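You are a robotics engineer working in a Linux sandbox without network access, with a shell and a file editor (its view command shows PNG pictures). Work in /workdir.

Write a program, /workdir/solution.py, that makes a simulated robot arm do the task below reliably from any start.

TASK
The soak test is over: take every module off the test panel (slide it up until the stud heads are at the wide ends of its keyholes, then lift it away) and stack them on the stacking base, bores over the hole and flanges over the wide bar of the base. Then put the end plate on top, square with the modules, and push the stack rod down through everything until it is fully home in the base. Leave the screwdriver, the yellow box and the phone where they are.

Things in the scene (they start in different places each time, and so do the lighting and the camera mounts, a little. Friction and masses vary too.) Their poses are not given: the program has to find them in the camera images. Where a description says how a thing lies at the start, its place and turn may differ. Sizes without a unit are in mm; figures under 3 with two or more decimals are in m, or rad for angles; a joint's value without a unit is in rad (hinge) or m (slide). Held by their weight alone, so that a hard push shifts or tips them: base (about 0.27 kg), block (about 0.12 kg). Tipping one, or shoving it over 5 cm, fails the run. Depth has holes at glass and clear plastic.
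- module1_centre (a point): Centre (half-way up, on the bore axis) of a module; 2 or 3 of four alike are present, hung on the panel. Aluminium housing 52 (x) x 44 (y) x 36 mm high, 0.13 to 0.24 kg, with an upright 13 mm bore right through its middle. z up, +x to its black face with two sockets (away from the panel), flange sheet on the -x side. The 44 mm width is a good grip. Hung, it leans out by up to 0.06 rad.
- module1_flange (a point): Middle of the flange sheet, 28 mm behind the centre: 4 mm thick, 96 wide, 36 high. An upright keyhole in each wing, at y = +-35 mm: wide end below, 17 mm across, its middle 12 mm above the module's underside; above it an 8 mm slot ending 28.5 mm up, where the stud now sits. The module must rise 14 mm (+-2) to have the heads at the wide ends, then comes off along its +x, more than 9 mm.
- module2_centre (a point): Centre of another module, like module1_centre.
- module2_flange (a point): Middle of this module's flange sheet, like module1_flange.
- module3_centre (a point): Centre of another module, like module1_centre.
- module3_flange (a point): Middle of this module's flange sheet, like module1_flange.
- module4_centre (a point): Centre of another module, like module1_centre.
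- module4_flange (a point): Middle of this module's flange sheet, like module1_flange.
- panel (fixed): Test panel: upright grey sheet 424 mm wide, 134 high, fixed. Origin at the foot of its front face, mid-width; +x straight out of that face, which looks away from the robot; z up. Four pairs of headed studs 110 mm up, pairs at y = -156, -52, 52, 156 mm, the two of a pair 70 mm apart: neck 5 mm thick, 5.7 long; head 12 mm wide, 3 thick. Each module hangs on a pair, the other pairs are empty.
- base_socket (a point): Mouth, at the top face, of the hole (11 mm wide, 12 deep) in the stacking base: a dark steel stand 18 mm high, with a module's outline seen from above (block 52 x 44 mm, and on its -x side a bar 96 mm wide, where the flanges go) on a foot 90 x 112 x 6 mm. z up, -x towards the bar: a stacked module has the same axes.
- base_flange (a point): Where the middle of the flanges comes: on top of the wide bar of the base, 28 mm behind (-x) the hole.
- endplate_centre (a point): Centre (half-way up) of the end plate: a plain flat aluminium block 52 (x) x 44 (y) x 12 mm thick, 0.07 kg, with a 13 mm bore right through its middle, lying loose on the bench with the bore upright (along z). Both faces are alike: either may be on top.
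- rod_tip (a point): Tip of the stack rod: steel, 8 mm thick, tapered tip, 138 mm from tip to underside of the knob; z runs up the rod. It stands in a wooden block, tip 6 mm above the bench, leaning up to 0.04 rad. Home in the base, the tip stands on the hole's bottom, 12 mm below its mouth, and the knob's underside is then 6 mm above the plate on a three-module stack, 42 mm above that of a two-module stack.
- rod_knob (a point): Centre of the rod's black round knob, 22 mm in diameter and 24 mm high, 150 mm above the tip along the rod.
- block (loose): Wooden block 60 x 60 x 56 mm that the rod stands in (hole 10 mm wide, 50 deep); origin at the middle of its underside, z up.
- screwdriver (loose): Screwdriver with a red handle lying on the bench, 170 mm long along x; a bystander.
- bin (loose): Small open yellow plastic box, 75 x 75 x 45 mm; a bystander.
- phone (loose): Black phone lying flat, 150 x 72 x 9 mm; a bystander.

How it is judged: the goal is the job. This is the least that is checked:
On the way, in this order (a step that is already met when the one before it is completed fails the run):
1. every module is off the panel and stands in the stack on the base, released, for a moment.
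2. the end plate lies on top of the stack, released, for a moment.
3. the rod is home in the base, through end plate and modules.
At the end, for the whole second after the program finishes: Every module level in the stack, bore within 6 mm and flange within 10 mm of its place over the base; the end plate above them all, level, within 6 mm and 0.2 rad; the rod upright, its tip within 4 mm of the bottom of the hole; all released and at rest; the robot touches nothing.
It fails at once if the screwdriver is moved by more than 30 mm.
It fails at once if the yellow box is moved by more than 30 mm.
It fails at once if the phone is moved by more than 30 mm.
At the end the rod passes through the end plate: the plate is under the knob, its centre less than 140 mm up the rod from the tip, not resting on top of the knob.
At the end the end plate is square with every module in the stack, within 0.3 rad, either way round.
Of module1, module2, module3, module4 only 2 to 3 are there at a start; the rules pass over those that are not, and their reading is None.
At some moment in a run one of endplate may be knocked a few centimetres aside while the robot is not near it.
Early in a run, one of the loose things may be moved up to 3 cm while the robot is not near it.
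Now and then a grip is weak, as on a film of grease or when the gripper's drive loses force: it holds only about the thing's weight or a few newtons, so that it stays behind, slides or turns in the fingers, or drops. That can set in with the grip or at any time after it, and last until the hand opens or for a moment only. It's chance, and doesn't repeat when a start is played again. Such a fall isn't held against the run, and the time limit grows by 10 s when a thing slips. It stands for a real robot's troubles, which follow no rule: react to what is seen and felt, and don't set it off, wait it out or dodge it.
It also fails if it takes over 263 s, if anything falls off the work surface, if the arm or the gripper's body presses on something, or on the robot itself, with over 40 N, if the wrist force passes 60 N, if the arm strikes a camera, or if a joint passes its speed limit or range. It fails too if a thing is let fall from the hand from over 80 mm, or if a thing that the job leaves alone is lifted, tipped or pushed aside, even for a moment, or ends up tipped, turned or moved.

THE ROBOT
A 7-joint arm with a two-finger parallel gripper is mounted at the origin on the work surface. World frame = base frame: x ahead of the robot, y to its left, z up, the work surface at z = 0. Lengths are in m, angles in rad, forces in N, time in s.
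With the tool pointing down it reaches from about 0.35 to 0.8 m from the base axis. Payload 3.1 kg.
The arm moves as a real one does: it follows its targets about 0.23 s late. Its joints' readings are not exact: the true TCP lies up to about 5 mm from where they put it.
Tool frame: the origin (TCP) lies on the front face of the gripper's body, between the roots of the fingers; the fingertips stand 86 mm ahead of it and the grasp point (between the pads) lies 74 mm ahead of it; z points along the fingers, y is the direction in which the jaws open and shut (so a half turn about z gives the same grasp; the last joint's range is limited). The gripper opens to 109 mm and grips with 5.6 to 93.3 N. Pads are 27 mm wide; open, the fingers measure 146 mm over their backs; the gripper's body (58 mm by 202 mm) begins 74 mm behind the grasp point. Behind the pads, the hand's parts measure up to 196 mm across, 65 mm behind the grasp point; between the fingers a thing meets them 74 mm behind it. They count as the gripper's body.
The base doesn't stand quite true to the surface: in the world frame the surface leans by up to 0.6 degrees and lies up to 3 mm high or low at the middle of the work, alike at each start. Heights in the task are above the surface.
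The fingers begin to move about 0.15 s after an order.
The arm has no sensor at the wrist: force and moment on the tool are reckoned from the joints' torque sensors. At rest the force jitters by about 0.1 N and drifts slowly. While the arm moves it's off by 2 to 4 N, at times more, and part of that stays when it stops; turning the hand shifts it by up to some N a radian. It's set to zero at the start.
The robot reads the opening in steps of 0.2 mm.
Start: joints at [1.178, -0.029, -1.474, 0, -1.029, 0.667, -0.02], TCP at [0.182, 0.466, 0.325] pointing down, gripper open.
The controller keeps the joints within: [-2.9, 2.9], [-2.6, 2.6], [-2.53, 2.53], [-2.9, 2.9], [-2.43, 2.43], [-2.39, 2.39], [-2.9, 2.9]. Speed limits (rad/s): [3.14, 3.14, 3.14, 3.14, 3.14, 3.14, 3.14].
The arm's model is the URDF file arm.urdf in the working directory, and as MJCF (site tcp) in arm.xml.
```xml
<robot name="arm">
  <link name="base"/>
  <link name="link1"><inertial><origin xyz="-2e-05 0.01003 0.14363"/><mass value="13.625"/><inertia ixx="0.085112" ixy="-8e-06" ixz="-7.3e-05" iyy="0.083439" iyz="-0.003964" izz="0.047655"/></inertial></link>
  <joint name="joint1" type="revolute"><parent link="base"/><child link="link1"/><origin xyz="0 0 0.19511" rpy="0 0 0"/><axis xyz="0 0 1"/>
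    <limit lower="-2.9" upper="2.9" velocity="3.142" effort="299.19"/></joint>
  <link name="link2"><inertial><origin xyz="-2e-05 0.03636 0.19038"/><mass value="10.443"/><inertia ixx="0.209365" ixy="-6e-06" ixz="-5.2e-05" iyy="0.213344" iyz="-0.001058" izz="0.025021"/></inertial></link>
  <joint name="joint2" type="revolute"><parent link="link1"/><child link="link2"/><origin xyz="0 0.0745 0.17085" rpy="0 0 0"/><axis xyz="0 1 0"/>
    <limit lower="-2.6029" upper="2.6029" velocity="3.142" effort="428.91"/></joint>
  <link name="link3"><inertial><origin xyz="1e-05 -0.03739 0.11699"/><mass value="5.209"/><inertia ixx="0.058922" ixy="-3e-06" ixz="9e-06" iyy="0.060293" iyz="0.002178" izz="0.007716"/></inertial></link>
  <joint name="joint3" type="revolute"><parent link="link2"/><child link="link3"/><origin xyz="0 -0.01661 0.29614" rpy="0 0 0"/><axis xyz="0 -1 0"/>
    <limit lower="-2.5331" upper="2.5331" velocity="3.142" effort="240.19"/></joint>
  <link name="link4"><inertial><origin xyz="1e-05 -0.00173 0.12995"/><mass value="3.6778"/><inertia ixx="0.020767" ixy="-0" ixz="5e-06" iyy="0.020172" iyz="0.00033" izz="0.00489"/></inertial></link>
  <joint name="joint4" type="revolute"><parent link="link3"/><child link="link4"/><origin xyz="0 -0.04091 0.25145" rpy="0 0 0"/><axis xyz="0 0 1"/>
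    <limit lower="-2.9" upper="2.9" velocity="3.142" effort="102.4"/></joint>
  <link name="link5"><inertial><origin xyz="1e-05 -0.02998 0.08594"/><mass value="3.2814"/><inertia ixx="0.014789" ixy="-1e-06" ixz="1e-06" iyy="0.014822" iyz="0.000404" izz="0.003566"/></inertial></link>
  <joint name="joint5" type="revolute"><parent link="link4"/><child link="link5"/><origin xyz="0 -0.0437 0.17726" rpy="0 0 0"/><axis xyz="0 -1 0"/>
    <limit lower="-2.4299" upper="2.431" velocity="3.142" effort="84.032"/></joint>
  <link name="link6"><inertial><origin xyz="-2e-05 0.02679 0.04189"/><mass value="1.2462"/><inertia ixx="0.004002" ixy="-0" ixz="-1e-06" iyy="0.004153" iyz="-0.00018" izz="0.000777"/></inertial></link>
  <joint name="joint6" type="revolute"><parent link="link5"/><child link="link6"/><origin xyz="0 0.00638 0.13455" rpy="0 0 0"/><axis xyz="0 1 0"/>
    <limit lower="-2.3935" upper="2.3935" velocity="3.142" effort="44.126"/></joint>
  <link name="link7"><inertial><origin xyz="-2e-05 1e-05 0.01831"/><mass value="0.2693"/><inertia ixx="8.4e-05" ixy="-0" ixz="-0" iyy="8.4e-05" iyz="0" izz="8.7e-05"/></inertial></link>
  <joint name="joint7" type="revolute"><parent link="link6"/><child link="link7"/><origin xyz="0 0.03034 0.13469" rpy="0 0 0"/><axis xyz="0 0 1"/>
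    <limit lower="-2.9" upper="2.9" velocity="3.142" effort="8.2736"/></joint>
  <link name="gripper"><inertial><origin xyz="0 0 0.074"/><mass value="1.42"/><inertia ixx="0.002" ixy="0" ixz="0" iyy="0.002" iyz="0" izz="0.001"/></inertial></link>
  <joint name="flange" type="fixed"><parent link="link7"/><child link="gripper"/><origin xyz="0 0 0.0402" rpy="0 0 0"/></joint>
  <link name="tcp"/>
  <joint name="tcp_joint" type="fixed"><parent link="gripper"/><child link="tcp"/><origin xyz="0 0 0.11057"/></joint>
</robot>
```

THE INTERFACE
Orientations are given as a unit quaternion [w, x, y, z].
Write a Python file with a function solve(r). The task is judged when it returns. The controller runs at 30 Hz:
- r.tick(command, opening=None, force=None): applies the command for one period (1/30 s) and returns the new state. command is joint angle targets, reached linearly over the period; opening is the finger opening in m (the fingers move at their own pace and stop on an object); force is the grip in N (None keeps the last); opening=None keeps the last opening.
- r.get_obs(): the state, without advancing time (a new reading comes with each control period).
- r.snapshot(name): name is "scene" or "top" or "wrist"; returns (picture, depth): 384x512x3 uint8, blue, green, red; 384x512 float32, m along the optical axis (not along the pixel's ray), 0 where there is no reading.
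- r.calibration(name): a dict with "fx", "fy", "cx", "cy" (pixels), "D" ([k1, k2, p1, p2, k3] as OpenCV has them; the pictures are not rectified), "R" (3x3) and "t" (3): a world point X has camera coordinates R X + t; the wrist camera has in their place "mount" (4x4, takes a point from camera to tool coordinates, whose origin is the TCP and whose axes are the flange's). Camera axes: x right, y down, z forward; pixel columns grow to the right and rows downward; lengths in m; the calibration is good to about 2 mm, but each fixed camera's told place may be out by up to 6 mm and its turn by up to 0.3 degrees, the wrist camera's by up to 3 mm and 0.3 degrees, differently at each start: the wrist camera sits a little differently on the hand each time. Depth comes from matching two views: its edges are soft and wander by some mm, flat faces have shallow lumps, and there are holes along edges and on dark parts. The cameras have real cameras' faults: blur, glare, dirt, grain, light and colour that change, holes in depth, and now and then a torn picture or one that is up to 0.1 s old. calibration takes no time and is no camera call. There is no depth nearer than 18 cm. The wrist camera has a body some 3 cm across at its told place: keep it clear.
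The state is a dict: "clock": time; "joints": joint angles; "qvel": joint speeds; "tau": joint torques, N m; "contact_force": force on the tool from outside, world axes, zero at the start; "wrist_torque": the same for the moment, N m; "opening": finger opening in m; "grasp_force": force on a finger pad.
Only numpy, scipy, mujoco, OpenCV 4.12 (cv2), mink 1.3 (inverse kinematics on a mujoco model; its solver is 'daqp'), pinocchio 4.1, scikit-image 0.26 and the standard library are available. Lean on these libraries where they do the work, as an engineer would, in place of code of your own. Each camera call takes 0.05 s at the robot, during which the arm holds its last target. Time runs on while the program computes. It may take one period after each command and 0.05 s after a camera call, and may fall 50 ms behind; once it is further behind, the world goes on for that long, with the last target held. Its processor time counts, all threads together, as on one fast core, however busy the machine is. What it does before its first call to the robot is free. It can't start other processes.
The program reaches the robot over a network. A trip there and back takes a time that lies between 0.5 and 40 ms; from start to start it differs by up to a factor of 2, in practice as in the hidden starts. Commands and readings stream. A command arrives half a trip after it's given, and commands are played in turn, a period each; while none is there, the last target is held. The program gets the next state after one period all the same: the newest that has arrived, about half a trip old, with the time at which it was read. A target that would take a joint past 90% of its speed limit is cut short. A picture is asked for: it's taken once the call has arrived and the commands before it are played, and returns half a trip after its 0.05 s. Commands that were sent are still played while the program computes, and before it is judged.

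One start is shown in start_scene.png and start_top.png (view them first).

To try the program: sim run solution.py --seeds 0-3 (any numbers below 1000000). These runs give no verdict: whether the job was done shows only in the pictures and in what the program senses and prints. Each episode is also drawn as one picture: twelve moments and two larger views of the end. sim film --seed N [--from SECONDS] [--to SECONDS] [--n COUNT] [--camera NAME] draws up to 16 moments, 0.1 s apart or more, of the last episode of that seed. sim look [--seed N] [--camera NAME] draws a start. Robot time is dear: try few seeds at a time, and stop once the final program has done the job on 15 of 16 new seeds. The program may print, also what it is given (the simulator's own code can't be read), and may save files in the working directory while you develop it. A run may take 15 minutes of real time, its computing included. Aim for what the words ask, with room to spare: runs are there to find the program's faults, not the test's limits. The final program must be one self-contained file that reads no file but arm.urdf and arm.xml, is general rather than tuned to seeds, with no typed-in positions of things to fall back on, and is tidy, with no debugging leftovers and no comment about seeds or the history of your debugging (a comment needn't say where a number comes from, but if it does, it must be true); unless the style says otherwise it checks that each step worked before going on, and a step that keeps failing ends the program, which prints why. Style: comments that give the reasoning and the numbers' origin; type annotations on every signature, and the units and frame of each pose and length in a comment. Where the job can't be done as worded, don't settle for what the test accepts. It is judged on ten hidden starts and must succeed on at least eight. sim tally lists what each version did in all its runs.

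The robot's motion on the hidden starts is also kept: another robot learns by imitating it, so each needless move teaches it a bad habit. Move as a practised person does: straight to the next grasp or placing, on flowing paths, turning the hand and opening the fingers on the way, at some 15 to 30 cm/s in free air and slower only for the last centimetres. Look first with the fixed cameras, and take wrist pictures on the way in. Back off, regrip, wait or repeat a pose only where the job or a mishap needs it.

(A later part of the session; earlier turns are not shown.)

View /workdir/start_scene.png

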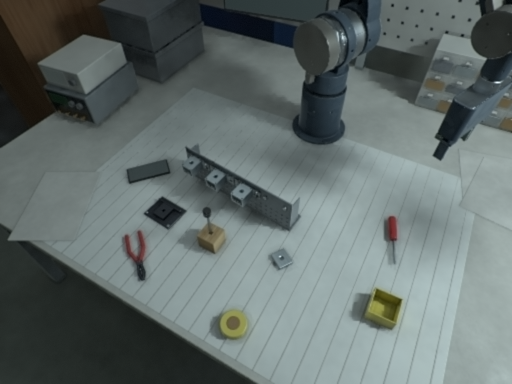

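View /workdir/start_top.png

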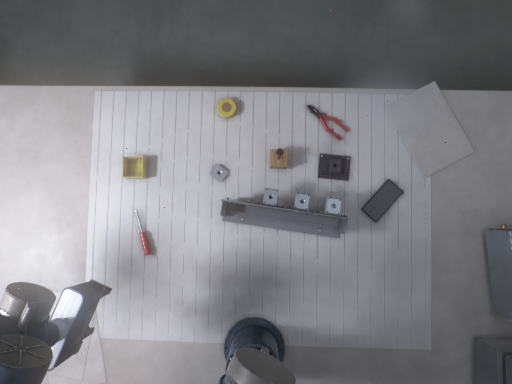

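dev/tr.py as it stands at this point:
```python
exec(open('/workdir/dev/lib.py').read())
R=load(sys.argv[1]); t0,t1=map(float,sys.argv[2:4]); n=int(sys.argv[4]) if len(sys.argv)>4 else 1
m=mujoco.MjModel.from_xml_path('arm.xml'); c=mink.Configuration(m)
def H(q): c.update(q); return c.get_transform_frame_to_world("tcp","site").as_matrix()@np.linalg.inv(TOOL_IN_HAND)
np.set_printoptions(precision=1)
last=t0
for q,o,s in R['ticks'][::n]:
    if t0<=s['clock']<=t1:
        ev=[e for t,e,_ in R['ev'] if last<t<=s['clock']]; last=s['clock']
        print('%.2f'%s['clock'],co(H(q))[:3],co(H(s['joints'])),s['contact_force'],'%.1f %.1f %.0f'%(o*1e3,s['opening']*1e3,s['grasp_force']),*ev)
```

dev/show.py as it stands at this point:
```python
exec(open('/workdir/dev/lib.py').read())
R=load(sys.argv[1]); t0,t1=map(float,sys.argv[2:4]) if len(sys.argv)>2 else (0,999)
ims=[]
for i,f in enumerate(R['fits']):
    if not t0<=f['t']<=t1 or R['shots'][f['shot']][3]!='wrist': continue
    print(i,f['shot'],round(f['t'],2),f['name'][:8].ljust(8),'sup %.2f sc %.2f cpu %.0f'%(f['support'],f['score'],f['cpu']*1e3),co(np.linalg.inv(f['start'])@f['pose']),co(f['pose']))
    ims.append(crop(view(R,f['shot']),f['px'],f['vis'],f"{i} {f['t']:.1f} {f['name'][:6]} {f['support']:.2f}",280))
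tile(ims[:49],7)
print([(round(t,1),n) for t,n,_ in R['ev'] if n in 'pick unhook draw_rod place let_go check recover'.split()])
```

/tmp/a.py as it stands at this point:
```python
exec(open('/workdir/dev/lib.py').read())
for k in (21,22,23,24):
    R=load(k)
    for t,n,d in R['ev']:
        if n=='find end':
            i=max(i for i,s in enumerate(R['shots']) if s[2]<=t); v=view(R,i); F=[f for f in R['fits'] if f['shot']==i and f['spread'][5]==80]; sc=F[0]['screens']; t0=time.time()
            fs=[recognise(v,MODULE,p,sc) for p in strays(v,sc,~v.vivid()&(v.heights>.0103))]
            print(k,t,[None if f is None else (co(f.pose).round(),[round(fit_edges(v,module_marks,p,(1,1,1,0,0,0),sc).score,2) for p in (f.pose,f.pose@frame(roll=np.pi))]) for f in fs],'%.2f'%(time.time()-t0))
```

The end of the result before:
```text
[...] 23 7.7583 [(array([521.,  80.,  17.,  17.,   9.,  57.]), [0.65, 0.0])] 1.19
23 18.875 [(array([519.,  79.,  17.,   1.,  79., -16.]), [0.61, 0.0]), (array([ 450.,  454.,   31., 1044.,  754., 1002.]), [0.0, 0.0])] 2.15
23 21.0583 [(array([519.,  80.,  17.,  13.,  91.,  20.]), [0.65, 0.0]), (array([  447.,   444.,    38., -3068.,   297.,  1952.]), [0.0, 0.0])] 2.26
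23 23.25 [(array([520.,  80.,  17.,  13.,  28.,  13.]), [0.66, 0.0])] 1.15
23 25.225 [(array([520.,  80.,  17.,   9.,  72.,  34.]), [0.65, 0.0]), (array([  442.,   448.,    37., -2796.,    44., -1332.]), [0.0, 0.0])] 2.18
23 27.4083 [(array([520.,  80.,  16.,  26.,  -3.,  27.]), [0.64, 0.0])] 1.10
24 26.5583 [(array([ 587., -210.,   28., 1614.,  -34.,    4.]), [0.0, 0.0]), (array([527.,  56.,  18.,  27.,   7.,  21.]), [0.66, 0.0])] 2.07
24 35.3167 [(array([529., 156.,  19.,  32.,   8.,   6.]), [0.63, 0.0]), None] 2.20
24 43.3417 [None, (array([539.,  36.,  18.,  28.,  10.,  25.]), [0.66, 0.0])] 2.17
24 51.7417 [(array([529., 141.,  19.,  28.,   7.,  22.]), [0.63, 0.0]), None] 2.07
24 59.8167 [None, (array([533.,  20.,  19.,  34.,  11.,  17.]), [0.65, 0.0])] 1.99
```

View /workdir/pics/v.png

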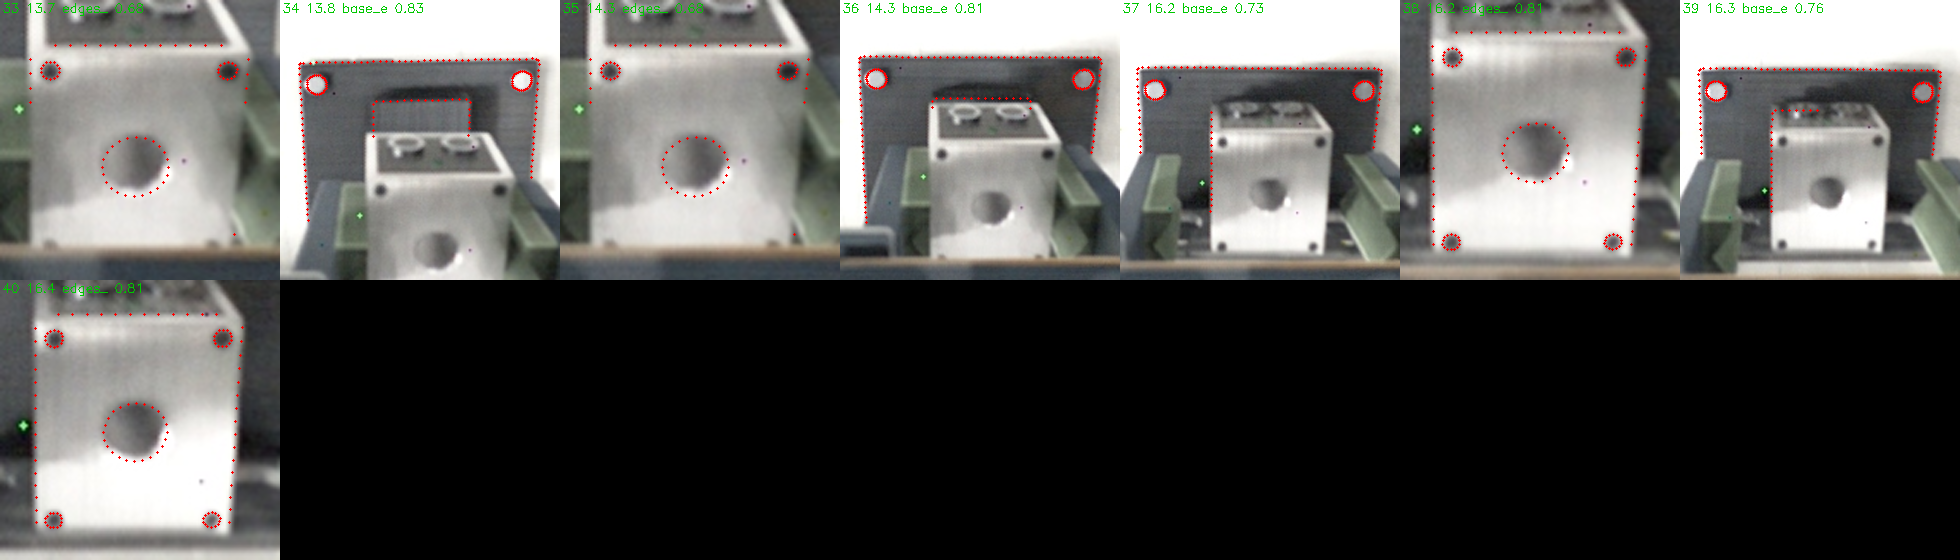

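```bash
cd /workdir && python3 dev/tr.py 23 14.2 16.5 3 | cut -c1-150; python3 dev/show.py 23 8 13 | cut -c1-170; sed -i 's/co(f.pose).round(),\[round(fit_edges.*\]) for f in fs\]/co(f.pose).round()[:3],round(f.support,2),round(f.score,2)) for f in fs]/' /tmp/a.py; python3 /tmp/a.py; sed -i 's/(21,22,23,24)/(12,14,15,16,20)/; s/recognise(v,MODULE/recognise(v,PLATE/; s/sc=F\[0\]/F=F or [f for f in R["fits"] if f["shot"]==i]; sc=F[-1]/' /tmp/a.py; python3 /tmp/a.py
```

```text
14.33 [ 554.5 -191.6   40.4] [ 555.2 -191.9   48.   -71.3    0.3   14.7] [ 6.2 -7.2 -1. ] 0.0 43.9 25 see_load see_load end see_base see_base end feel
14.43 [ 554.6 -191.6   38.6] [ 555.3 -191.9   45.   -71.     0.2   14.8] [ 6.4 -7.8 -1.1] 0.0 43.9 25
14.53 [ 554.7 -191.7   37.7] [ 554.7 -191.6   41.8  -71.     1.3   15.2] [ 6.5 -7.6 -0.8] 0.0 43.9 25
14.63 [ 554.7 -191.6   36.5] [ 554.6 -191.6   39.7  -71.3    1.5   15.3] [ 6.2 -8.  -1.3] 0.0 43.9 25
14.73 [ 554.7 -191.6   35.5] [ 555.  -191.8   38.5  -72.1    0.6   15.1] [ 6.4 -7.5 -0.3] 0.0 43.9 25
14.83 [ 554.6 -191.6   34.3] [ 555.3 -191.9   37.4  -72.5   -0.    14.9] [ 6.3 -7.8  0.9] 0.0 43.9 25
14.93 [ 554.6 -191.6   33.1] [ 555.4 -191.9   36.6  -72.6   -0.2   14.8] [ 6.2 -7.2  2.9] 0.0 43.9 25
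15.03 [ 554.6 -191.6   31.9] [ 555.3 -191.9   35.2  -72.7   -0.2   14.8] [ 6.5 -7.4  2.8] 0.0 43.9 25
15.13 [ 554.6 -191.5   30.7] [ 555.1 -191.8   33.7  -72.8    0.2   14.9] [ 6.3 -7.5  3.1] 0.0 43.9 25
15.23 [ 554.6 -191.5   29.5] [ 554.9 -191.8   32.3  -72.9    0.6   15. ] [ 6.5 -8.3  3.1] 0.0 43.9 25
15.33 [ 554.6 -191.5   28.4] [ 554.8 -191.8   31.1  -72.9    0.9   15. ] [ 6.4 -8.   3.1] 0.0 43.9 25
15.43 [ 554.6 -191.5   27.5] [ 554.7 -191.7   29.8  -73.     1.1   15. ] [ 6.2 -8.3  2.9] 0.0 43.9 25
15.53 [ 554.6 -191.5   27.7] [ 554.6 -191.7   28.7  -73.1    1.2   15.1] [ 6.  -8.9  2.7] 0.0 43.9 25 feel_down end place end let_go
15.63 [ 554.6 -191.5   27.9] [ 554.6 -191.7   28.1  -73.2    1.3   15.2] [ 6.5 -8.8  2.6] 68.0 43.9 25
15.73 [ 554.6 -191.5   27.9] [ 554.4 -191.4   27.8  -73.3    1.7   15.6] [ 6.6 -8.3  0.4] 68.0 48.3 0
15.83 [ 554.6 -191.5   29.7] [ 554.  -191.2   27.3  -73.4    2.6   16.2] [ 6.3 -8.   0.1] 68.0 63.7 0
15.93 [ 554.6 -191.7   43.9] [ 554.3 -191.2   27.6  -73.3    1.9   16. ] [ 6.8 -7.8 -0. ] 68.0 67.5 0
16.03 [ 554.6 -192.    64.1] [ 551.7 -190.3   30.9  -73.3    7.6   17.8] [ 6.2 -7.8 -2.9] 68.0 67.9 0
16.13 [ 554.6 -192.3   80.8] [ 552.9 -190.6   44.7  -72.8    5.9   17.4] [ 5.5 -7.1 -2.2] 68.0 68.1 0 let_go end seated misfit see_base
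16.34 [ 554.6 -192.5   92.1] [ 557.2 -192.6   76.8  -72.7   -4.5   14.3] [ 6.  -7.8  0.5] 68.0 68.1 0 see_base end see_resting see_resting end misfit 
16.44 [ 554.6 -192.5   90.5] [ 555.8 -192.3   83.9  -72.9   -1.4   15.3] [ 6.  -7.5 -0.6] 74.1 68.1 0 see_resting end misfit end seated end pick choos
27 10 8.94 edges_th sup 0.68 sc 0.63 cpu 16 [-0.22 -3.09  0.93  0.65  2.23 -0.  ] [ 501.23  -29.19   91.5  -108.96   16.3    16.88]
28 10 8.97 edges_th sup 0.69 sc 0.65 cpu 13 [-4.02 -1.79  1.17  0.89  1.07 -0.  ] [ 501.38  -29.16   91.73 -108.75   15.13   16.88]
29 11 9.46 edges_th sup 0.71 sc 0.61 cpu 16 [0.28 3.05 0.89 0.66 3.45 0.  ] [ 501.52  -26.23  100.34 -107.96    8.39   15.3 ]
30 12 9.55 edges_th sup 0.77 sc 0.64 cpu 15 [ 0.47  0.09  0.89  1.4   1.92 -0.  ] [ 501.53  -26.23  100.44 -106.45    6.86   15.3 ]
31 13 11.47 edges_th sup 0.79 sc 0.63 cpu 12 [-0.07 -0.07  0.    0.    0.    0.  ] [ 501.98  -26.48  102.13 -106.31   59.89   15.26]
32 14 12.26 edges_th sup 0.67 sc 0.56 cpu 13 [ 0.43 -0.02  0.    0.    0.    0.  ] [ 501.97  -26.41  114.91 -104.46   61.79   15.37]
[(0.0, 'pick'), (4.2, 'lift'), (5.3, 'place'), (6.0, 'let_go'), (6.7, 'search'), (7.8, 'pick'), (11.5, 'lift'), (12.6, 'place'), (15.5, 'let_go'), (16.1, 'seated'), (16.4
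21 7.8083 [(array([524.,  81.,  18.]), 0.6, np.float64(1.03))] 1.14
21 9.9167 [(array([524.,  80.,  17.]), 0.68, np.float64(0.99)), None] 2.02
21 12.0917 [(array([525.,  81.,  17.]), 0.62, np.float64(1.01))] 1.08
21 13.9083 [(array([524.,  81.,  17.]), 0.57, np.float64(1.0)), (array([443., 453.,  27.]), 0.57, np.float64(0.77))] 2.08
21 15.95 [(array([523.,  79.,  16.]), 0.64, np.float64(1.02)), (array([524.,  80.,  17.]), 0.65, np.float64(1.0))] 2.12
21 18.225 [(array([525.,  80.,  17.]), 0.68, np.float64(1.05)), None] 2.13
22 7.5417 [(array([491., 188.,  19.]), 0.72, np.float64(0.95)), None] 2.18
22 16.8167 [None, (array([551.,  54.,  18.]), 0.66, np.float64(0.95))] 2.18
22 31.1083 [(array([632., 317.,  19.]), 0.67, np.float64(1.05)), None] 2.04
22 33.0417 [(array([632., 317.,  19.]), 0.72, np.float64(1.08)), None] 2.05
22 34.9417 [(array([632., 317.,  19.]), 0.78, np.float64(1.09)), None] 2.06
23 7.7583 [(array([521.,  80.,  17.]), 0.68, np.float64(1.05))] 1.12
23 18.875 [(array([519.,  79.,  17.]), 0.52, np.float64(0.97)), (array([450., 454.,  31.]), 0.61, np.float64(0.77))] 2.10
23 21.0583 [(array([519.,  80.,  17.]), 0.65, np.float64(0.98)), (array([447., 444.,  38.]), 0.46, np.float64(0.79))] 2.22
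23 23.25 [(array([520.,  80.,  17.]), 0.56, np.float64(0.97))] 1.15
23 25.225 [(array([520.,  80.,  17.]), 0.52, np.float64(0.95)), (array([442., 448.,  37.]), 0.49, np.float64(0.73))] 2.33
23 27.4083 [(array([520.,  80.,  16.]), 0.55, np.float64(0.95))] 1.19
24 26.5583 [(array([ 587., -210.,   28.]), 0.52, np.float64(0.71)), (array([527.,  56.,  18.]), 0.68, np.float64(1.08))] 2.11
24 35.3167 [(array([529., 156.,  19.]), 0.71, np.float64(1.09)), None] 1.90
24 43.3417 [None, (array([539.,  36.,  18.]), 0.71, np.float64(1.09))] 2.24
24 51.7417 [(array([529., 141.,  19.]), 0.69, np.float64(1.08)), None] 2.21
24 59.8167 [None, (array([533.,  20.,  19.]), 0.67, np.float64(1.06))] 2.25
12 29.2667 [(array([658., 153.,   8.]), 0.66, np.float64(1.08)), (array([602., 280.,  64.]), 0.48, np.float64(0.81)), None] 1.83
12 52.025 [None, None] 1.09
14 36.7833 [(array([666.,  96.,   8.]), 0.66, np.float64(1.06)), None] 1.24
15 29.625 [(array([635., 413.,   8.]), 0.72, np.float64(1.14)), (array([637., 309.,  86.]), 0.79, np.float64(0.97))] 1.34
15 35.9583 [(array([635., 413.,   8.]), 0.77, np.float64(1.18)), (array([635., 308.,  86.]), 0.67, np.float64(1.16)), None, None] 2.55
16 30.3 [(array([ 755., -213.,   19.]), 0.75, np.float64(1.02)), (array([ 655., -247.,   81.]), 0.83, np.float64(1.21)), None, None, None] 3.21
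16 39.3667 [None, (array([ 543., -216.,   20.]), 0.41, np.float64(0.73))] 1.22
16 47.55 [(array([608., -35.,  21.]), 0.82, np.float64(1.1))] 0.56
16 55.7583 [(array([652.,  71.,  21.]), 0.83, np.float64(1.1))] 0.59
16 62.9667 [(array([675., -44.,  20.]), 0.88, np.float64(1.17))] 0.63
20 29.35 [None, None, None] 1.74
20 43.7083 [(array([620., 142.,   5.]), 0.6, np.float64(1.04))] 0.73
20 56.1083 [(array([625., 153.,   6.]), 0.67, np.float64(1.07)), None] 1.28
```

```bash
cd /workdir && wc -l solution.py && sed -n 1,620p solution.py
```

```bash
cd /workdir && sed -n 620,1250p solution.py
```

```bash
cd /workdir && sed -n 1250,1900p solution.py
```

```text
1901 solution.py
"""Take the modules off the test panel, stack them on the base, cap and pin the stack.

The fixed cameras find everything to about a centimetre. The wrist camera, calibrated on the
fingers, measures each thing on the way in; for placing it measures the load and the base in the
same picture, so that the errors of the arm and of the camera's mount cancel. Every step is
checked by picture, force or finger opening, and a thing that slips is found and taken again.

Poses are 4x4 matrices in m, in the world (robot base) frame unless said otherwise. Angles are in
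rad. Heights are above the bench. A box is the 4x4 map of the cube [-1, 1]^3 onto it.
"""

from collections import Counter, deque
from collections.abc import Callable, Iterable, Sequence
from dataclasses import dataclass, field, replace
from itertools import product
from typing import Any

import cv2
import mink
import mujoco
import numpy as np
import pinocchio
from scipy.spatial.transform import Rotation

Array = np.ndarray
Span = tuple[float, float]
MM = 0.001
UP = np.array([0.0, 0.0, 1.0])


class Trouble(Exception):
    """A step did not work; the message says why."""


class Awkward(Trouble):
    """The held thing does not go onto the stack in this grip."""


class GiveUp(Exception):
    """Trying again has not helped."""


# ------------------------------------------------------------------------------ geometry

def frame(x: float = 0.0, y: float = 0.0, z: float = 0.0,
          yaw: float = 0.0, pitch: float = 0.0, roll: float = 0.0) -> Array:
    """Pose from a position (m) and turns about z, y and x in that order (rad)."""
    pose = np.eye(4)
    pose[:3, :3] = pinocchio.rpy.rpyToMatrix(float(roll), float(pitch), float(yaw))
    pose[:3, 3] = x, y, z
    return pose


def unframe(pose: Array) -> Array:
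    """The six arguments of `frame` that give a pose, or each of many."""
    turns = (np.arctan2(pose[..., 1, 0], pose[..., 0, 0]), -np.arcsin(np.clip(pose[..., 2, 0], -1, 1)),
             np.arctan2(pose[..., 2, 1], pose[..., 2, 2]))
    return np.concatenate([pose[..., :3, 3], np.stack(turns, axis=-1)], axis=-1)


def yaw_of(pose: Array) -> float:
    """Heading (rad) of a pose's x axis."""
    return float(np.arctan2(pose[1, 0], pose[0, 0]))


def angle_between(first: Array, second: Array) -> float:
    """The turn (rad) from one pose to another."""
    return float(np.arccos(np.clip((np.sum(first[:3, :3] * second[:3, :3]) - 1) / 2, -1, 1)))


def distance_between(first: Array, second: Array) -> float:
    """The distance (m) from one pose to another."""
    return float(np.linalg.norm(first[:3, 3] - second[:3, 3]))


def shifted(pose: Array, shift: Array) -> Array:
    """A pose, or many poses or boxes, moved by a vector (m) of the frame they are given in."""
    return frame(*shift) @ pose


def carry(pose: Array, points: Array) -> Array:
    """Points (m) given in the frame of `pose`, in the frame that `pose` is given in."""
    return points @ pose[:3, :3].T + pose[:3, 3]


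def box(x: Span, y: Span, z: Span) -> Array:
    """A box (m) from its spans (mm)."""
    spans = np.array([x, y, z]) * MM
    result = np.diag([*np.abs(spans[:, 1] - spans[:, 0]) / 2, 1.0])
    result[:3, 3] = spans.mean(axis=1)
    return result


def inside(points: Array, boxes: Array, margin: float = 0.0) -> Array:
    """Which points lie in one of the boxes, grown by `margin` (all in one frame, m)."""
    limits = 1 + margin / np.linalg.norm(boxes[:, :3, :3], axis=1)
    return np.any([(np.abs(carry(inverse, points)) < limit).all(axis=-1)
                   for inverse, limit in zip(np.linalg.inv(boxes), limits)], axis=0)


def lowest(boxes: Array) -> float:
    """The least z (m) of some boxes, in the frame that they are given in."""
    return float(np.min(boxes[:, 2, 3] - np.abs(boxes[:, 2, :3]).sum(axis=1)))


def hidden(points: Array, eye: Array, boxes: Array) -> Array:
    """Which points one of the boxes hides from `eye` (all in one frame, m)."""
    inverse = np.linalg.inv(boxes)
    start = (inverse[:, :3, :3] @ eye + inverse[:, :3, 3])[:, :, None]
    ray = inverse[:, :3, :3] @ (points - eye).T + 1e-12
    near, far = (-1 - start) / ray, (1 - start) / ray
    enter, leave = np.minimum(near, far).max(axis=1), np.maximum(near, far).min(axis=1)
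    return ((enter < leave) & (enter < 1) & (leave > 0)).any(axis=0)


def separations(first: Array, second: Array) -> tuple[Array, Array, Array]:
    """For world boxes (broadcast): their six face normals, turned upward, and along each how
    far (m) the first's centre lies past the second's, and how far it must for them to part."""
    first, second = np.broadcast_arrays(first, second)
    sides = np.concatenate([first[..., :3, :3], second[..., :3, :3]], axis=-1)
    axes = np.swapaxes(sides / np.linalg.norm(sides, axis=-2, keepdims=True), -1, -2)
    axes = axes * np.where(axes[..., 2:] < 0, -1, 1)
    return axes, (axes @ (first - second)[..., :3, 3:])[..., 0], np.abs(axes @ sides).sum(axis=-1)


def room(moving: Array, fixed: Array) -> Array:
    """The gap (m, negative: overlap) from each of some world boxes to each of some others; never
    more than the true distance."""
    _, apart, extent = separations(moving[..., None, :, :], fixed)
    return (np.abs(apart) - extent).max(axis=-1)


# ------------------------------------------------------------------------------ pictures

class Lens:
    """A camera's optics: turns its pictures into those of an ideal pinhole camera."""

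    def __init__(self, calibration: dict[str, Any]) -> None:
        c = calibration
        self.matrix = np.array([[c["fx"], 0, c["cx"]], [0, c["fy"], c["cy"]], [0, 0, 1.0]])
        self.maps = cv2.initUndistortRectifyMap(self.matrix, np.asarray(c["D"]), None,
                                                self.matrix, (512, 384), cv2.CV_32FC1)
        pixels = np.dstack([*np.meshgrid(np.arange(512), np.arange(384)), np.ones((384, 512))])
        self.rays = (pixels @ np.linalg.inv(self.matrix).T).astype(np.float32)


class View:
    """A picture, with its depth turned into heights above the bench as seen in that same
    picture, which takes the bench's lean and the camera's error in height out of them."""

    def __init__(self, shot: tuple[Array, Array], lens: Lens, pose: Array) -> None:
        self.lens, self.pose, self.eye = lens, pose, pose[:3, 3]  # the camera in the world
        self.projection = lens.matrix @ np.linalg.inv(pose)[:3]
        self.colour = cv2.remap(shot[0], *lens.maps, cv2.INTER_LINEAR).astype(np.float32)
        self.depth = cv2.remap(shot[1], *lens.maps, cv2.INTER_NEAREST)
        self.depth[self.depth <= 0] = np.nan
        self.normal, self.offset = self.fit_bench()  # the bench is normal . p = offset (world, m)
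        along = (pose[:3, :3].T @ self.normal).astype(np.float32)
        self.heights = self.depth * (lens.rays @ along) + np.float32(self.height_of(self.eye))

    def points(self, where: Any = np.s_[:]) -> Array:
        """World points (m) of those of some pixels (an index) that have depth."""
        depth = self.depth[where]
        seen = np.isfinite(depth)
        return carry(self.pose, self.lens.rays[where][seen] * depth[seen, None])

    def fit_bench(self) -> tuple[Array, float]:
        """The plane of the many points near z = 0. Things only ever stand above it, so the
        points under it tell the noise, and with that what to trim away."""
        points = self.points(np.s_[::5, ::5])
        points = points[(np.abs(points[:, 2]) < 0.04) & (np.hypot(points[:, 0], points[:, 1]) < 0.9)]
        if len(points) < 100:
            return UP, 0.0
        basis = np.column_stack([points[:, :2], np.ones(len(points))])
        error = points[:, 2] - np.percentile(points[:, 2], 25)
        for _ in range(6):
            keep = np.abs(error) <= -3 * np.median(error[error <= 0])
            slope = np.linalg.lstsq(basis[keep], points[keep, 2], rcond=None)[0]
            error = points[:, 2] - basis @ slope
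        normal = np.array([-slope[0], -slope[1], 1.0])
        return normal / np.linalg.norm(normal), float(slope[2] / np.linalg.norm(normal))

    def height_of(self, points: Array) -> Array:
        """Height (m) of world points above the bench."""
        return points @ self.normal - self.offset

    def level(self, x: float, y: float, height: float, yaw: float = 0.0) -> Array:
        """World pose at (x, y), `height` (m) above the bench and level with it, headed `yaw`."""
        side = np.cross(self.normal, [np.cos(yaw), np.sin(yaw), 0.0])
        side /= np.linalg.norm(side)
        pose = frame(x, y, (height + self.offset - self.normal[:2] @ (x, y)) / self.normal[2])
        pose[:3, :3] = np.column_stack([np.cross(side, self.normal), side, self.normal])
        return pose

    def pixels(self, points: Array) -> Array:
        """Pixels (column, row) of world points (m)."""
        scaled = points @ self.projection[:, :3].T + self.projection[:, 3]
        return scaled[..., :2] / scaled[..., 2:]

    def window(self, points: Array, border: int) -> tuple[slice, slice]:
        """The rows and columns that hold some world points (m), with a border (pixels)."""
        pixels = self.pixels(points)
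        low, high = np.clip([pixels.min(axis=0) - border, pixels.max(axis=0) + border], 0, 512).astype(int)
        return np.s_[low[1]:high[1], low[0]:high[0]]

    def vivid(self) -> Array:
        """Which pixels are wood, red or yellow; judged against the bench, as the light varies."""
        blue, _, red = cv2.split(cv2.blur(self.colour, (3, 3)))
        warmth = (red - blue) / (red + blue + 20)
        return warmth > np.median(warmth[np.abs(self.heights) < 5 * MM]) + 0.07

    def slopes(self, window: tuple[slice, slice]) -> Array:
        """The change along columns and rows of brightness, then of red against blue, over the
        steepest change nearby plus the grain. So a faint clean edge counts nearly as much as a
        harsh shadow, and noise counts little."""
        smooth = cv2.GaussianBlur(self.colour[window], (0, 0), 0.7)
        channels = cv2.split(cv2.transform(smooth, np.array([[0.3, 0.4, 0.3], [-0.4, 0.0, 0.4]])))
        slopes = [cv2.Sobel(c, cv2.CV_32F, dx, 1 - dx, scale=1 / 8) for c in channels for dx in (1, 0)]
        size = np.sqrt(sum(slope * slope for slope in slopes))
        grain = 1.0 + 2 * float(np.percentile(size[::3, ::3], 30))  # grey levels a pixel
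        return cv2.merge(slopes) / (cv2.blur(cv2.dilate(size, np.ones((3, 3))), (3, 3)) + grain)[..., None]


class Plan:
    """A view redrawn on a level grid `height` above the bench and `reach` to each side of
    `centre` (world x, y; all m), so that whatever lies at that height has its true shape."""

    def __init__(self, view: View, centre: Sequence[float], height: float, reach: float, cell: float) -> None:
        self.view, self.height, self.cell = view, height, cell
        self.size = 2 * int(reach / cell) + 1
        corner = -(self.size // 2) * cell
        self.pose = view.level(centre[0], centre[1], height) @ frame(corner, corner)  # the first cell
        self.to_world = self.pose @ np.array([[cell, 0, 0], [0, cell, 0], [0, 0, 0], [0, 0, 1.0]])

    def points(self) -> Array:
        """World points (m) of the cells."""
        index = np.arange(self.size)
        return np.dstack([*np.meshgrid(index, index), np.ones((self.size,) * 2)]) @ self.to_world[:3].T

    def draw(self, image: Array) -> Array:
        """An image of the view on this grid; NaN outside the picture."""
        return cv2.warpPerspective(image, self.view.projection @ self.to_world, (self.size,) * 2,
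                                   flags=cv2.INTER_NEAREST | cv2.WARP_INVERSE_MAP, borderValue=[np.nan] * 3)

    def surface(self) -> Array:
        """+1 where depth finds a surface at this height, -1 where it sees through to something
        lower, 0 where it has a hole or something higher is in the way."""
        band = min(self.height / 2, 6 * MM)
        above = self.draw(self.view.heights) - self.height
        return np.where(above < 2 * band, np.clip(1 + above / band, -1, 1), 0).astype(np.float32)

    def darkness(self) -> Array:
        """+1 where the picture is far darker than the bench, -1 where it is about as bright,
        0 where something tall is in the way."""
        grey = self.draw(self.view.colour).mean(axis=2)
        bench = np.nanpercentile(grey, 70) + 1 if np.isfinite(grey).any() else 1.0
        dark = np.nan_to_num(np.clip((0.65 - grey / bench) / 0.25, -1, 1))
        return np.where(self.draw(self.view.heights) > 30 * MM, 0, dark).astype(np.float32)

    def vivid(self) -> Array:
        """Which cells are wood, red or yellow."""
        return self.draw(self.view.vivid().astype(np.float32)) > 0.5

    def dots(self) -> Array:
        """0 to 1: how clearly a cell lies near a low dark spot as wide as a bore."""
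        grey = cv2.medianBlur(self.view.colour.mean(axis=2), 3)  # the median drops dead pixels
        grey = np.nan_to_num(np.log(self.draw(grey) + 10))
        ring = [np.round(12 * MM / self.cell * np.array([np.cos(a), np.sin(a)])).astype(int)
                for a in np.arange(8) * np.pi / 4]
        dots = np.clip((np.min([np.roll(grey, step, (0, 1)) for step in ring], axis=0) - grey) / 0.25, 0, 1)
        dots[cv2.dilate(np.nan_to_num(self.draw(self.view.heights)), np.ones((3, 3))) > 35 * MM] = 0
        return cv2.dilate(dots, np.ones((5, 5)))  # the fixed cameras disagree by up to a centimetre

    def match(self, evidence: Array, size: Span, yaws: Iterable[float],
              bore: float = 0.0, bonus: Array | float = 0.0) -> tuple[Array, float]:
        """Find a rectangle of `size` with a `bore` (mm) in a map of evidence for it. Returns its
        world pose and a score: 1 if all is for it inside and against it around, plus `bonus`."""
        half = int((np.hypot(*size) / 2 + 8) * MM / self.cell)
        u, v = np.meshgrid(*[np.arange(-half, half + 1) * self.cell / MM] * 2)
        padded = np.pad(evidence.astype(np.float32), half)
        best = (-np.inf, (0, 0), 0.0)
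        for yaw in yaws:
            x, y = u * np.cos(yaw) + v * np.sin(yaw), v * np.cos(yaw) - u * np.sin(yaw)
            out = np.maximum(np.abs(x) - size[0] / 2, np.abs(y) - size[1] / 2)
            face = np.clip(0.5 - np.maximum(out, bore / 2 - np.hypot(x, y)) * MM / self.cell, 0, 1)
            around = (1 - face) * (out < 8)
            template = (face / face.sum() - around / around.sum()).astype(np.float32) / 2
            _, score, _, where = cv2.minMaxLoc(cv2.matchTemplate(padded, template, cv2.TM_CCORR) + bonus)
            best = max(best, (score, where, yaw))
        score, (column, row), yaw = best
        return self.pose @ frame(column * self.cell, row * self.cell, 0.0, yaw), score


# ------------------------------------------------------------------------------ edge fitting
# Edges are an array with a row per edge point: its place (m) and direction in the thing's frame,
< truncated lines 297-353 >
...reens: Array) -> Fit:
    """Shift a thing from a world pose until its edges lie on the picture's. `spread` is how far
    it may be off along (mm) and about (mrad) its x, y, z; `screens` are world boxes that may
    hide parts of it."""
    spread = np.array(spread) * MM
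    edges = model(carry(np.linalg.inv(pose), view.eye))
    pixels = view.pixels(carry(pose, edges[:, :3]))
    framed = ((pixels > 8) & (pixels < (503, 375))).all(axis=1)
    edges = edges[framed & ~hidden(carry(pose, edges[:, :3]), view.eye, screens)]
    if len(edges) < 20:
        return Fit(pose, 0.0, 0.0)
    places, directions, signs = edges[:, :3], edges[:, 3:6], edges[:, 6:].astype(np.float32)
    window = view.window(carry(pose, places), 20)
    image, corner = view.slopes(window), np.float32([window[1].start, window[0].start])

    def moved(step: Array) -> Array:
        """The world pose after a step, given in units of `spread`."""
        x, y, z, roll, pitch, yaw = step * spread
        return pose @ frame(x, y, z, yaw, pitch, roll)

    def strength(at: Array, normals: Array) -> Array:
        """0 to 1: how clearly the picture has an edge at some pixels for each edge point."""
        slopes = cv2.remap(image, at.astype(np.float32) - corner, None, cv2.INTER_LINEAR)
        across, down = normals.T.astype(np.float32)[:, :, None]
        light = slopes[..., 0] * across + slopes[..., 1] * down
        warmth = slopes[..., 2] * across + slopes[..., 3] * down
        return np.where(signs == 0, np.sqrt(light * light + warmth * warmth), np.maximum(light * signs, 0))

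    def linearise(step: Array) -> tuple[Array, Array, Array]:
        """Pixels of the edge points, their normals, and how the pixels follow the step."""
        now = moved(step)
        at = view.pixels(carry(now, places))
        along = view.pixels(carry(now, places + 0.1 * MM * directions)) - at
        along /= np.linalg.norm(along, axis=1, keepdims=True)
        follow = [view.pixels(carry(moved(step + 0.01 * axis), places)) - at for axis in np.eye(6)]
        return at, np.column_stack([-along[:, 1], along[:, 0]]), np.stack(follow, axis=2) / 0.01

    # First try poses all over the spread, as the nearest edge is often the wrong one.
    step, random = np.zeros(6), np.random.default_rng(0)
    at, normals, follow = linearise(step)
    for scale in (1.0, 0.5, 0.25):
        tries = step + np.vstack([np.zeros(6), random.normal(0, scale, (250, 6)) * (spread > 0)])
        scores = strength(at[:, None] + np.swapaxes(follow @ tries.T, 1, 2), normals).mean(axis=0)
        step = tries[np.argmax(scores - 0.003 * np.sum(tries ** 2, axis=1))]
    # Then Gauss-Newton on the distances to the nearest edges, with the spread as a prior.
    offsets = np.linspace(-2.5, 2.5, 21)  # pixels
    for _ in range(3):
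        at, normals, follow = linearise(step)
        profile = strength(at[:, None] + offsets[:, None] * normals[:, None], normals)
        peaks = (profile[:, 1:-1] >= profile[:, :-2]) & (profile[:, 1:-1] > profile[:, 2:])
        merit = profile[:, 1:-1] * peaks * np.exp(-offsets[1:-1] ** 2 / 8)
        found, clearness = offsets[1:-1][merit.argmax(axis=1)], merit.max(axis=1)
        rows, change = np.einsum("ni,nij->nj", normals, follow), np.zeros(6)
        for width in (2.0, 1.0, 0.7):  # pixels: ever less patience with stray edges
            weights = 2 * clearness ** 2 / (1 + ((found - rows @ change) / width) ** 2)
            change = np.linalg.solve(rows.T * weights @ rows + np.eye(6), rows.T @ (weights * found) - step)
        step = step + change
    support = np.mean((clearness > 0.4) & (np.abs(found - rows @ change) < 0.9))
    return Fit(moved(step), float(support), float(profile[:, len(offsets) // 2].mean()))


# ------------------------------------------------------------------------------ hand and things
# Sizes are the task's unless said to be from pictures. The hand frame has its origin at the grasp
# point, z up along the fingers, y along the jaws' travel and x towards the wrist camera, so that
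# it is parallel to a module gripped from above.

TOOL_IN_HAND = frame(z=74 * MM) @ np.diag([-1.0, 1.0, -1.0, 1.0])
# Panel frame: the sheet with its braces behind (their depth from pictures), and the row of studs.
PANEL_BOXES = np.array([box((-55, 0), (-212, 212), (0, 134)), box((0, 9), (-197, 197), (104, 116))])
SLOTS = (-156 * MM, -52 * MM, 52 * MM, 156 * MM)  # the stud pairs along the panel's y
# A hung module's centre in the frame of its slot: the studs' middles are 26 mm up its flange, and
# it leans out as far as their 1.7 mm of play lets it.
HUNG_AT, HUNG_LEAN = frame(31 * MM, 0.0, 100.5 * MM), frame(pitch=0.055)
# Socket frame: foot, block and bar. The foot's middle is 4 mm behind the hole (from pictures).
BASE_BOXES = np.array([box((-49, 41), (-56, 56), (-18, -12)), box((-32, 26), (-22, 22), (-12, 0)),
                       box((-32, -26), (-48, 48), (-12, 0))])
SOCKET_ON_FOOT = frame(4 * MM, 0.0, 12 * MM)  # from the middle of the foot's top
BLOCK_BOX = box((-30, 30), (-30, 30), (-56, 0))  # from the middle of the block's top
BENCH_BOX = box((-1000, 2000), (-1500, 1500), (-100, 0))  # from a level frame on the bench


def hand_boxes(opening: float) -> Array:
    """The hand at an opening (m), in the hand frame: fingers, their slides, body, camera, wrist.
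    Body and camera are drawn out upward, so that they also cover the way in."""
    inner = opening / 2 / MM
    return np.array([*(box((-13.5, 13.5), (s * inner, s * (inner + 18.5)), (-12, 74)) for s in (1, -1)),
                     *(box((-24, 24), (s * inner, s * (inner + 43.5)), (65, 74)) for s in (1, -1)),
                     box((-29, 29), (-101, 101), (74, 260)),
                     box((29, 105), (0, 40), (145, 260)),
                     box((-60, 60), (-60, 60), (184, 420))])


def hand_screens(opening: float) -> Array:
    """What of the hand blocks the wrist camera (hand frame); the body's lower edge is rounded."""
    return np.array([*hand_boxes(opening - 2 * MM)[:4], box((-29, 29), (-101, 101), (84, 150))])


def finger_edges(opening: float) -> Array:
    """The fingers' outline at an opening (m), in the hand frame. The sizes are fitted to wrist
    pictures from 28 starts, over which the errors of the camera's mount average out."""
    inner = opening / 2 / MM
    return np.vstack([edge for s in (1, -1) for edge in (
        line((12.8, s * (inner + 18.1), -11), (12.8, s * (inner + 18.1), 25)),
        line((12.8, s * (inner + 10), -13.3), (12.8, s * (inner + 17), -13.3)),
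        line((12.3, s * (inner + 1), -12), (12.3, s * (inner + 9), -12)),
        line((-13.3, s * inner, -11), (-13.3, s * inner, 12)),
        line((-2, s * (inner + 6), -12), (-10, s * inner, -12)))])


def module_marks(eye: Array) -> Array:
    """What tells a module's top from its underside: four screws, and the two sockets low on its
    face (places from pictures). At a glancing angle they smear, and are left out."""
    edges = [np.empty((0, 7))]
    if eye[2] - 18 * MM > 0.4 * np.linalg.norm(eye):
        edges += [circle((x, y, 18), 1.9, 1, 14) for x in (22, -22) for y in (18, -18)]
    if eye[0] - 26 * MM > 0.6 * np.linalg.norm(eye):
        edges += [moved_edges(circle((4.5, y, 27.5), 4, 1, 16), frame(pitch=np.pi / 2)) for y in (9, -9)]
    return np.vstack(edges)


def module_faces(eye: Array) -> Array:
    """A module's bore and its black face (size from pictures), as far as they show clearly."""
    edges = [np.empty((0, 7))]
    if abs(eye[2]) - 18 * MM > 0.4 * np.linalg.norm(eye):
        edges.append(circle((0, 0, np.copysign(18, eye[2])), 7, 0, 24))
    if eye[0] > 50 * MM:
        corners = [(26.3, 18.6, 14.7), (26.3, -18.6, 14.7), (26.3, -18.6, -14.7), (26.3, 18.6, -14.7)]
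        sides = range(4) if eye[0] > 0.6 * abs(eye[2]) else (0 if eye[2] > 0 else 2,)  # or only the near one
        edges += [line(corners[i], corners[(i + 1) % 4], 1) for i in sides]
    return np.vstack(edges)


def module_outline(eye: Array) -> Array:
    """All edges of a module that show and are alike either way up."""
    housing = box_edges([(-26, 26), (-22, 22), (-18, 18)], eye)
    flange = box_edges([(-30, -26), (-48, 48), (-18, 18)], eye, outline_only=True)
    edges = np.vstack([housing[housing[:, 0] > -25 * MM], flange])
    solids = np.array([box((-26, 25), (-21, 21), (-17, 17)), box((-29.5, -26.5), (-47, 47), (-17, 17))])
    return np.vstack([edges[~hidden(edges[:, :3], eye, solids)], module_faces(eye)])


def module_edges(eye: Array) -> Array:
    """A module's clearest edges."""
    if eye[2] < 30 * MM:
        return np.vstack([module_outline(eye), module_marks(eye)])
    return np.vstack([*(line((-24, y, 18), (26, y, 18)) for y in (22, -22)), module_faces(eye), module_marks(eye)])


def plate_edges(eye: Array) -> Array:
    """The end plate's edges and the chamfered mouth of its bore."""
    return np.vstack([box_edges([(-26, 26), (-22, 22), (-6, 6)], eye),
                      circle((0, 0, np.copysign(6, eye[2])), 7, 0, 32)])


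def rod_edges(eye: Array) -> Array:
    """Outline of knob and shaft (frame: the knob's centre, z up the rod)."""
    toward = np.array([*eye[:2], 0.0]) / (np.hypot(*eye[:2]) + 1e-9)
    top, bottom = circle((0, 0, 12), 11.2, 0, 48), circle((0, 0, -11), 10.6, 0, 32)
    edges = [top[top[:, :3] @ toward * eye[2] < 0], bottom[bottom[:, :3] @ toward * eye[2] > 0]]
    for side in (np.cross(UP, toward), np.cross(toward, UP)):
        edges += [line(11.2 * side + 12 * UP, 11.2 * side - 10 * UP),
                  line(4 * side - 40 * UP, 4 * side - 135 * UP)[::2]]
    return np.vstack(edges)


def base_edges(eye: Array) -> Array:
    """The foot's outline and its two bright screws (places from pictures), the raised block's
    top and the hole (socket frame)."""
    block = box_edges([(-26, 26), (-22, 22), (-12, 0)], eye)
    return np.vstack([box_edges([(-49, 41), (-56, 56), (-18, -12)], eye, outline_only=True),
                      block[(block[:, 2] == 0) & (block[:, 0] > -25 * MM)], circle((0, 0, 0), 5.5, 1, 32),
                      *(circle((32, y, -10.5), 4.6, -1, 28) for y in (48, -48))])


def block_edges(eye: Array) -> Array:
    """The edges of the wooden block's top (frame: its middle)."""
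    edges = box_edges([(-30, 30), (-30, 30), (-56, 0)], eye)
    return edges[edges[:, 2] == 0]


@dataclass(frozen=True, eq=False)
class Grip:
    """A way to hold a thing."""

    hand: Array  # the hand in the thing's frame
    width: float  # m, between the pads
    cost: float  # how much worse than the plain grip it is, in rad of turning
    twist: float = 0.0  # rad about its z by which the jaws are askew of its sides

    @property
    def span(self) -> float:
        """How wide (m) the thing is across the jaws, twist and all; its other side is 52 mm at most."""
        return self.width * np.cos(self.twist) + 52 * MM * abs(np.sin(self.twist))


def module_grips() -> Iterable[Grip]:
    """Pads on the 44 mm sides. Tilting the hand, or gripping high, keeps its body off the panel
    and off other modules. The grips from the front, from below, with the camera behind or across
    the 36 mm height are for a module that has fallen over."""
    for flip in (0.0, np.pi):
        about = frame(yaw=flip)
        for pitch in (0.0, 0.3, 0.55, 0.8):
            for z in (2, 12):
                yield Grip(frame(z=z * MM, pitch=pitch) @ about, 44 * MM, 2 * pitch + 0.04 * (z - 2) + flip)
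        for pitch in (-0.5, 1.2, np.pi / 2, np.pi - 0.8, np.pi):
            yield Grip(frame(6 * MM, pitch=pitch) @ about, 44 * MM, 2.0)
        for roll in (np.pi / 2, -np.pi / 2):
            for pitch in (0.6, 1.0):
                yield Grip(frame(8 * MM, roll=roll) @ frame(pitch=pitch) @ about, 36 * MM, 2.0)


def plate_grips() -> Iterable[Grip]:
    """Either pair of sides, with the fingertips' lowest corner 2 mm over the plate's underside
    (they were felt to be like a 22 mm wide square). Tilt, twist and offset make room for the hand's
    body beside the panel or the stack. The steepest grips, and those across the thickness, are for
    a plate that stands on edge."""
    for quarter in range(4):
        about, width = frame(yaw=quarter * np.pi / 2), (52 if quarter % 2 else 44) * MM
        for pitch in np.outer((1, -1), (0.0, 0.15, 0.3, 0.45, 0.6, 0.8, 1.2, 1.55)).ravel()[1:]:
            z = 12 * np.cos(pitch) + 11 * abs(np.sin(pitch)) - 4
            for x in (0, 11, -11) if abs(pitch) < 0.4 or abs(pitch) > 1 else (0,):
                for twist in np.arange(-4 + quarter % 2, 5 - quarter % 2) * 0.2 if abs(pitch) < 0.4 else (0.0,):
                    yield Grip(about @ frame(yaw=twist) @ frame(x * MM, 0.0, z * MM, pitch=pitch), width,
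                               3 * abs(pitch) + 0.3 * (quarter % 2) + 0.05 * abs(x) + (4 + abs(x) / 4) * abs(twist), twist)
        for flip in (0.0, np.pi):
            yield Grip(about @ frame(y=-12 * MM, roll=np.pi / 2) @ frame(yaw=flip), 12 * MM, 4.0)


@dataclass(eq=False)
class Kind:
    """What is known of a kind of thing to be moved; all in its own frame."""

    name: str
    boxes: Array
    edges: Model
    grips: Sequence[Grip]
    turns: Sequence[float]  # rad about z: the ways it may go on the stack
    top: float  # m above its origin
    force: float  # N: ten times its weight or more, yet it slides before a snag overloads the wrist

    def __post_init__(self) -> None:
        """Tabulate the grips, so that all can be weighed at once."""
        self.hands = np.array([grip.hand for grip in self.grips])
        self.spans = np.array([grip.span for grip in self.grips])
        self.costs = np.array([grip.cost for grip in self.grips])


MODULE = Kind("module", np.array([box((-26, 27), (-22, 22), (-18, 18)), box((-30, -26), (-48, 48), (-18, 18))]),
              module_edges, tuple(module_grips()), (0.0,), 18 * MM, 25.0)
PLATE = Kind("end plate", np.array([box((-26, 26), (-22, 22), (-6, 6))]),
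             plate_edges, tuple(plate_grips()), (0.0, np.pi), 6 * MM, 25.0)
# The second grip is for a rod that lies on the bench, x up: the hand slants by 45 degrees to take
# it, and by as much the other way to hold it upright.
ROD = Kind("rod", np.array([box((-11, 11), (-11, 11), (-12, 12)), box((-4, 4), (-4, 4), (-150, -12))]),
           rod_edges, (Grip(frame(z=1 * MM), 22 * MM, 0.0), Grip(frame(9.5 * MM, 0.0, 4 * MM, pitch=0.8), 22 * MM, 2.0)),
           tuple(np.arange(8) * np.pi / 4), 12 * MM, 20.0)


@dataclass(eq=False)
class Thing:
    """A module, the end plate or the rod, and where it is believed to be."""

    kind: Kind
    pose: Array  # world
    height: float  # m, of its origin above the bench while it rests
    lean: Array = field(default_factory=frame)  # its turn from a level frame while it rests
    parked: bool = False  # on its studs, or in its block
    lost: bool = False  # it has to be searched for, starting at `pose`
    by_base: Array | None = None  # its pose in the socket's frame, if it was found beside the stack
```

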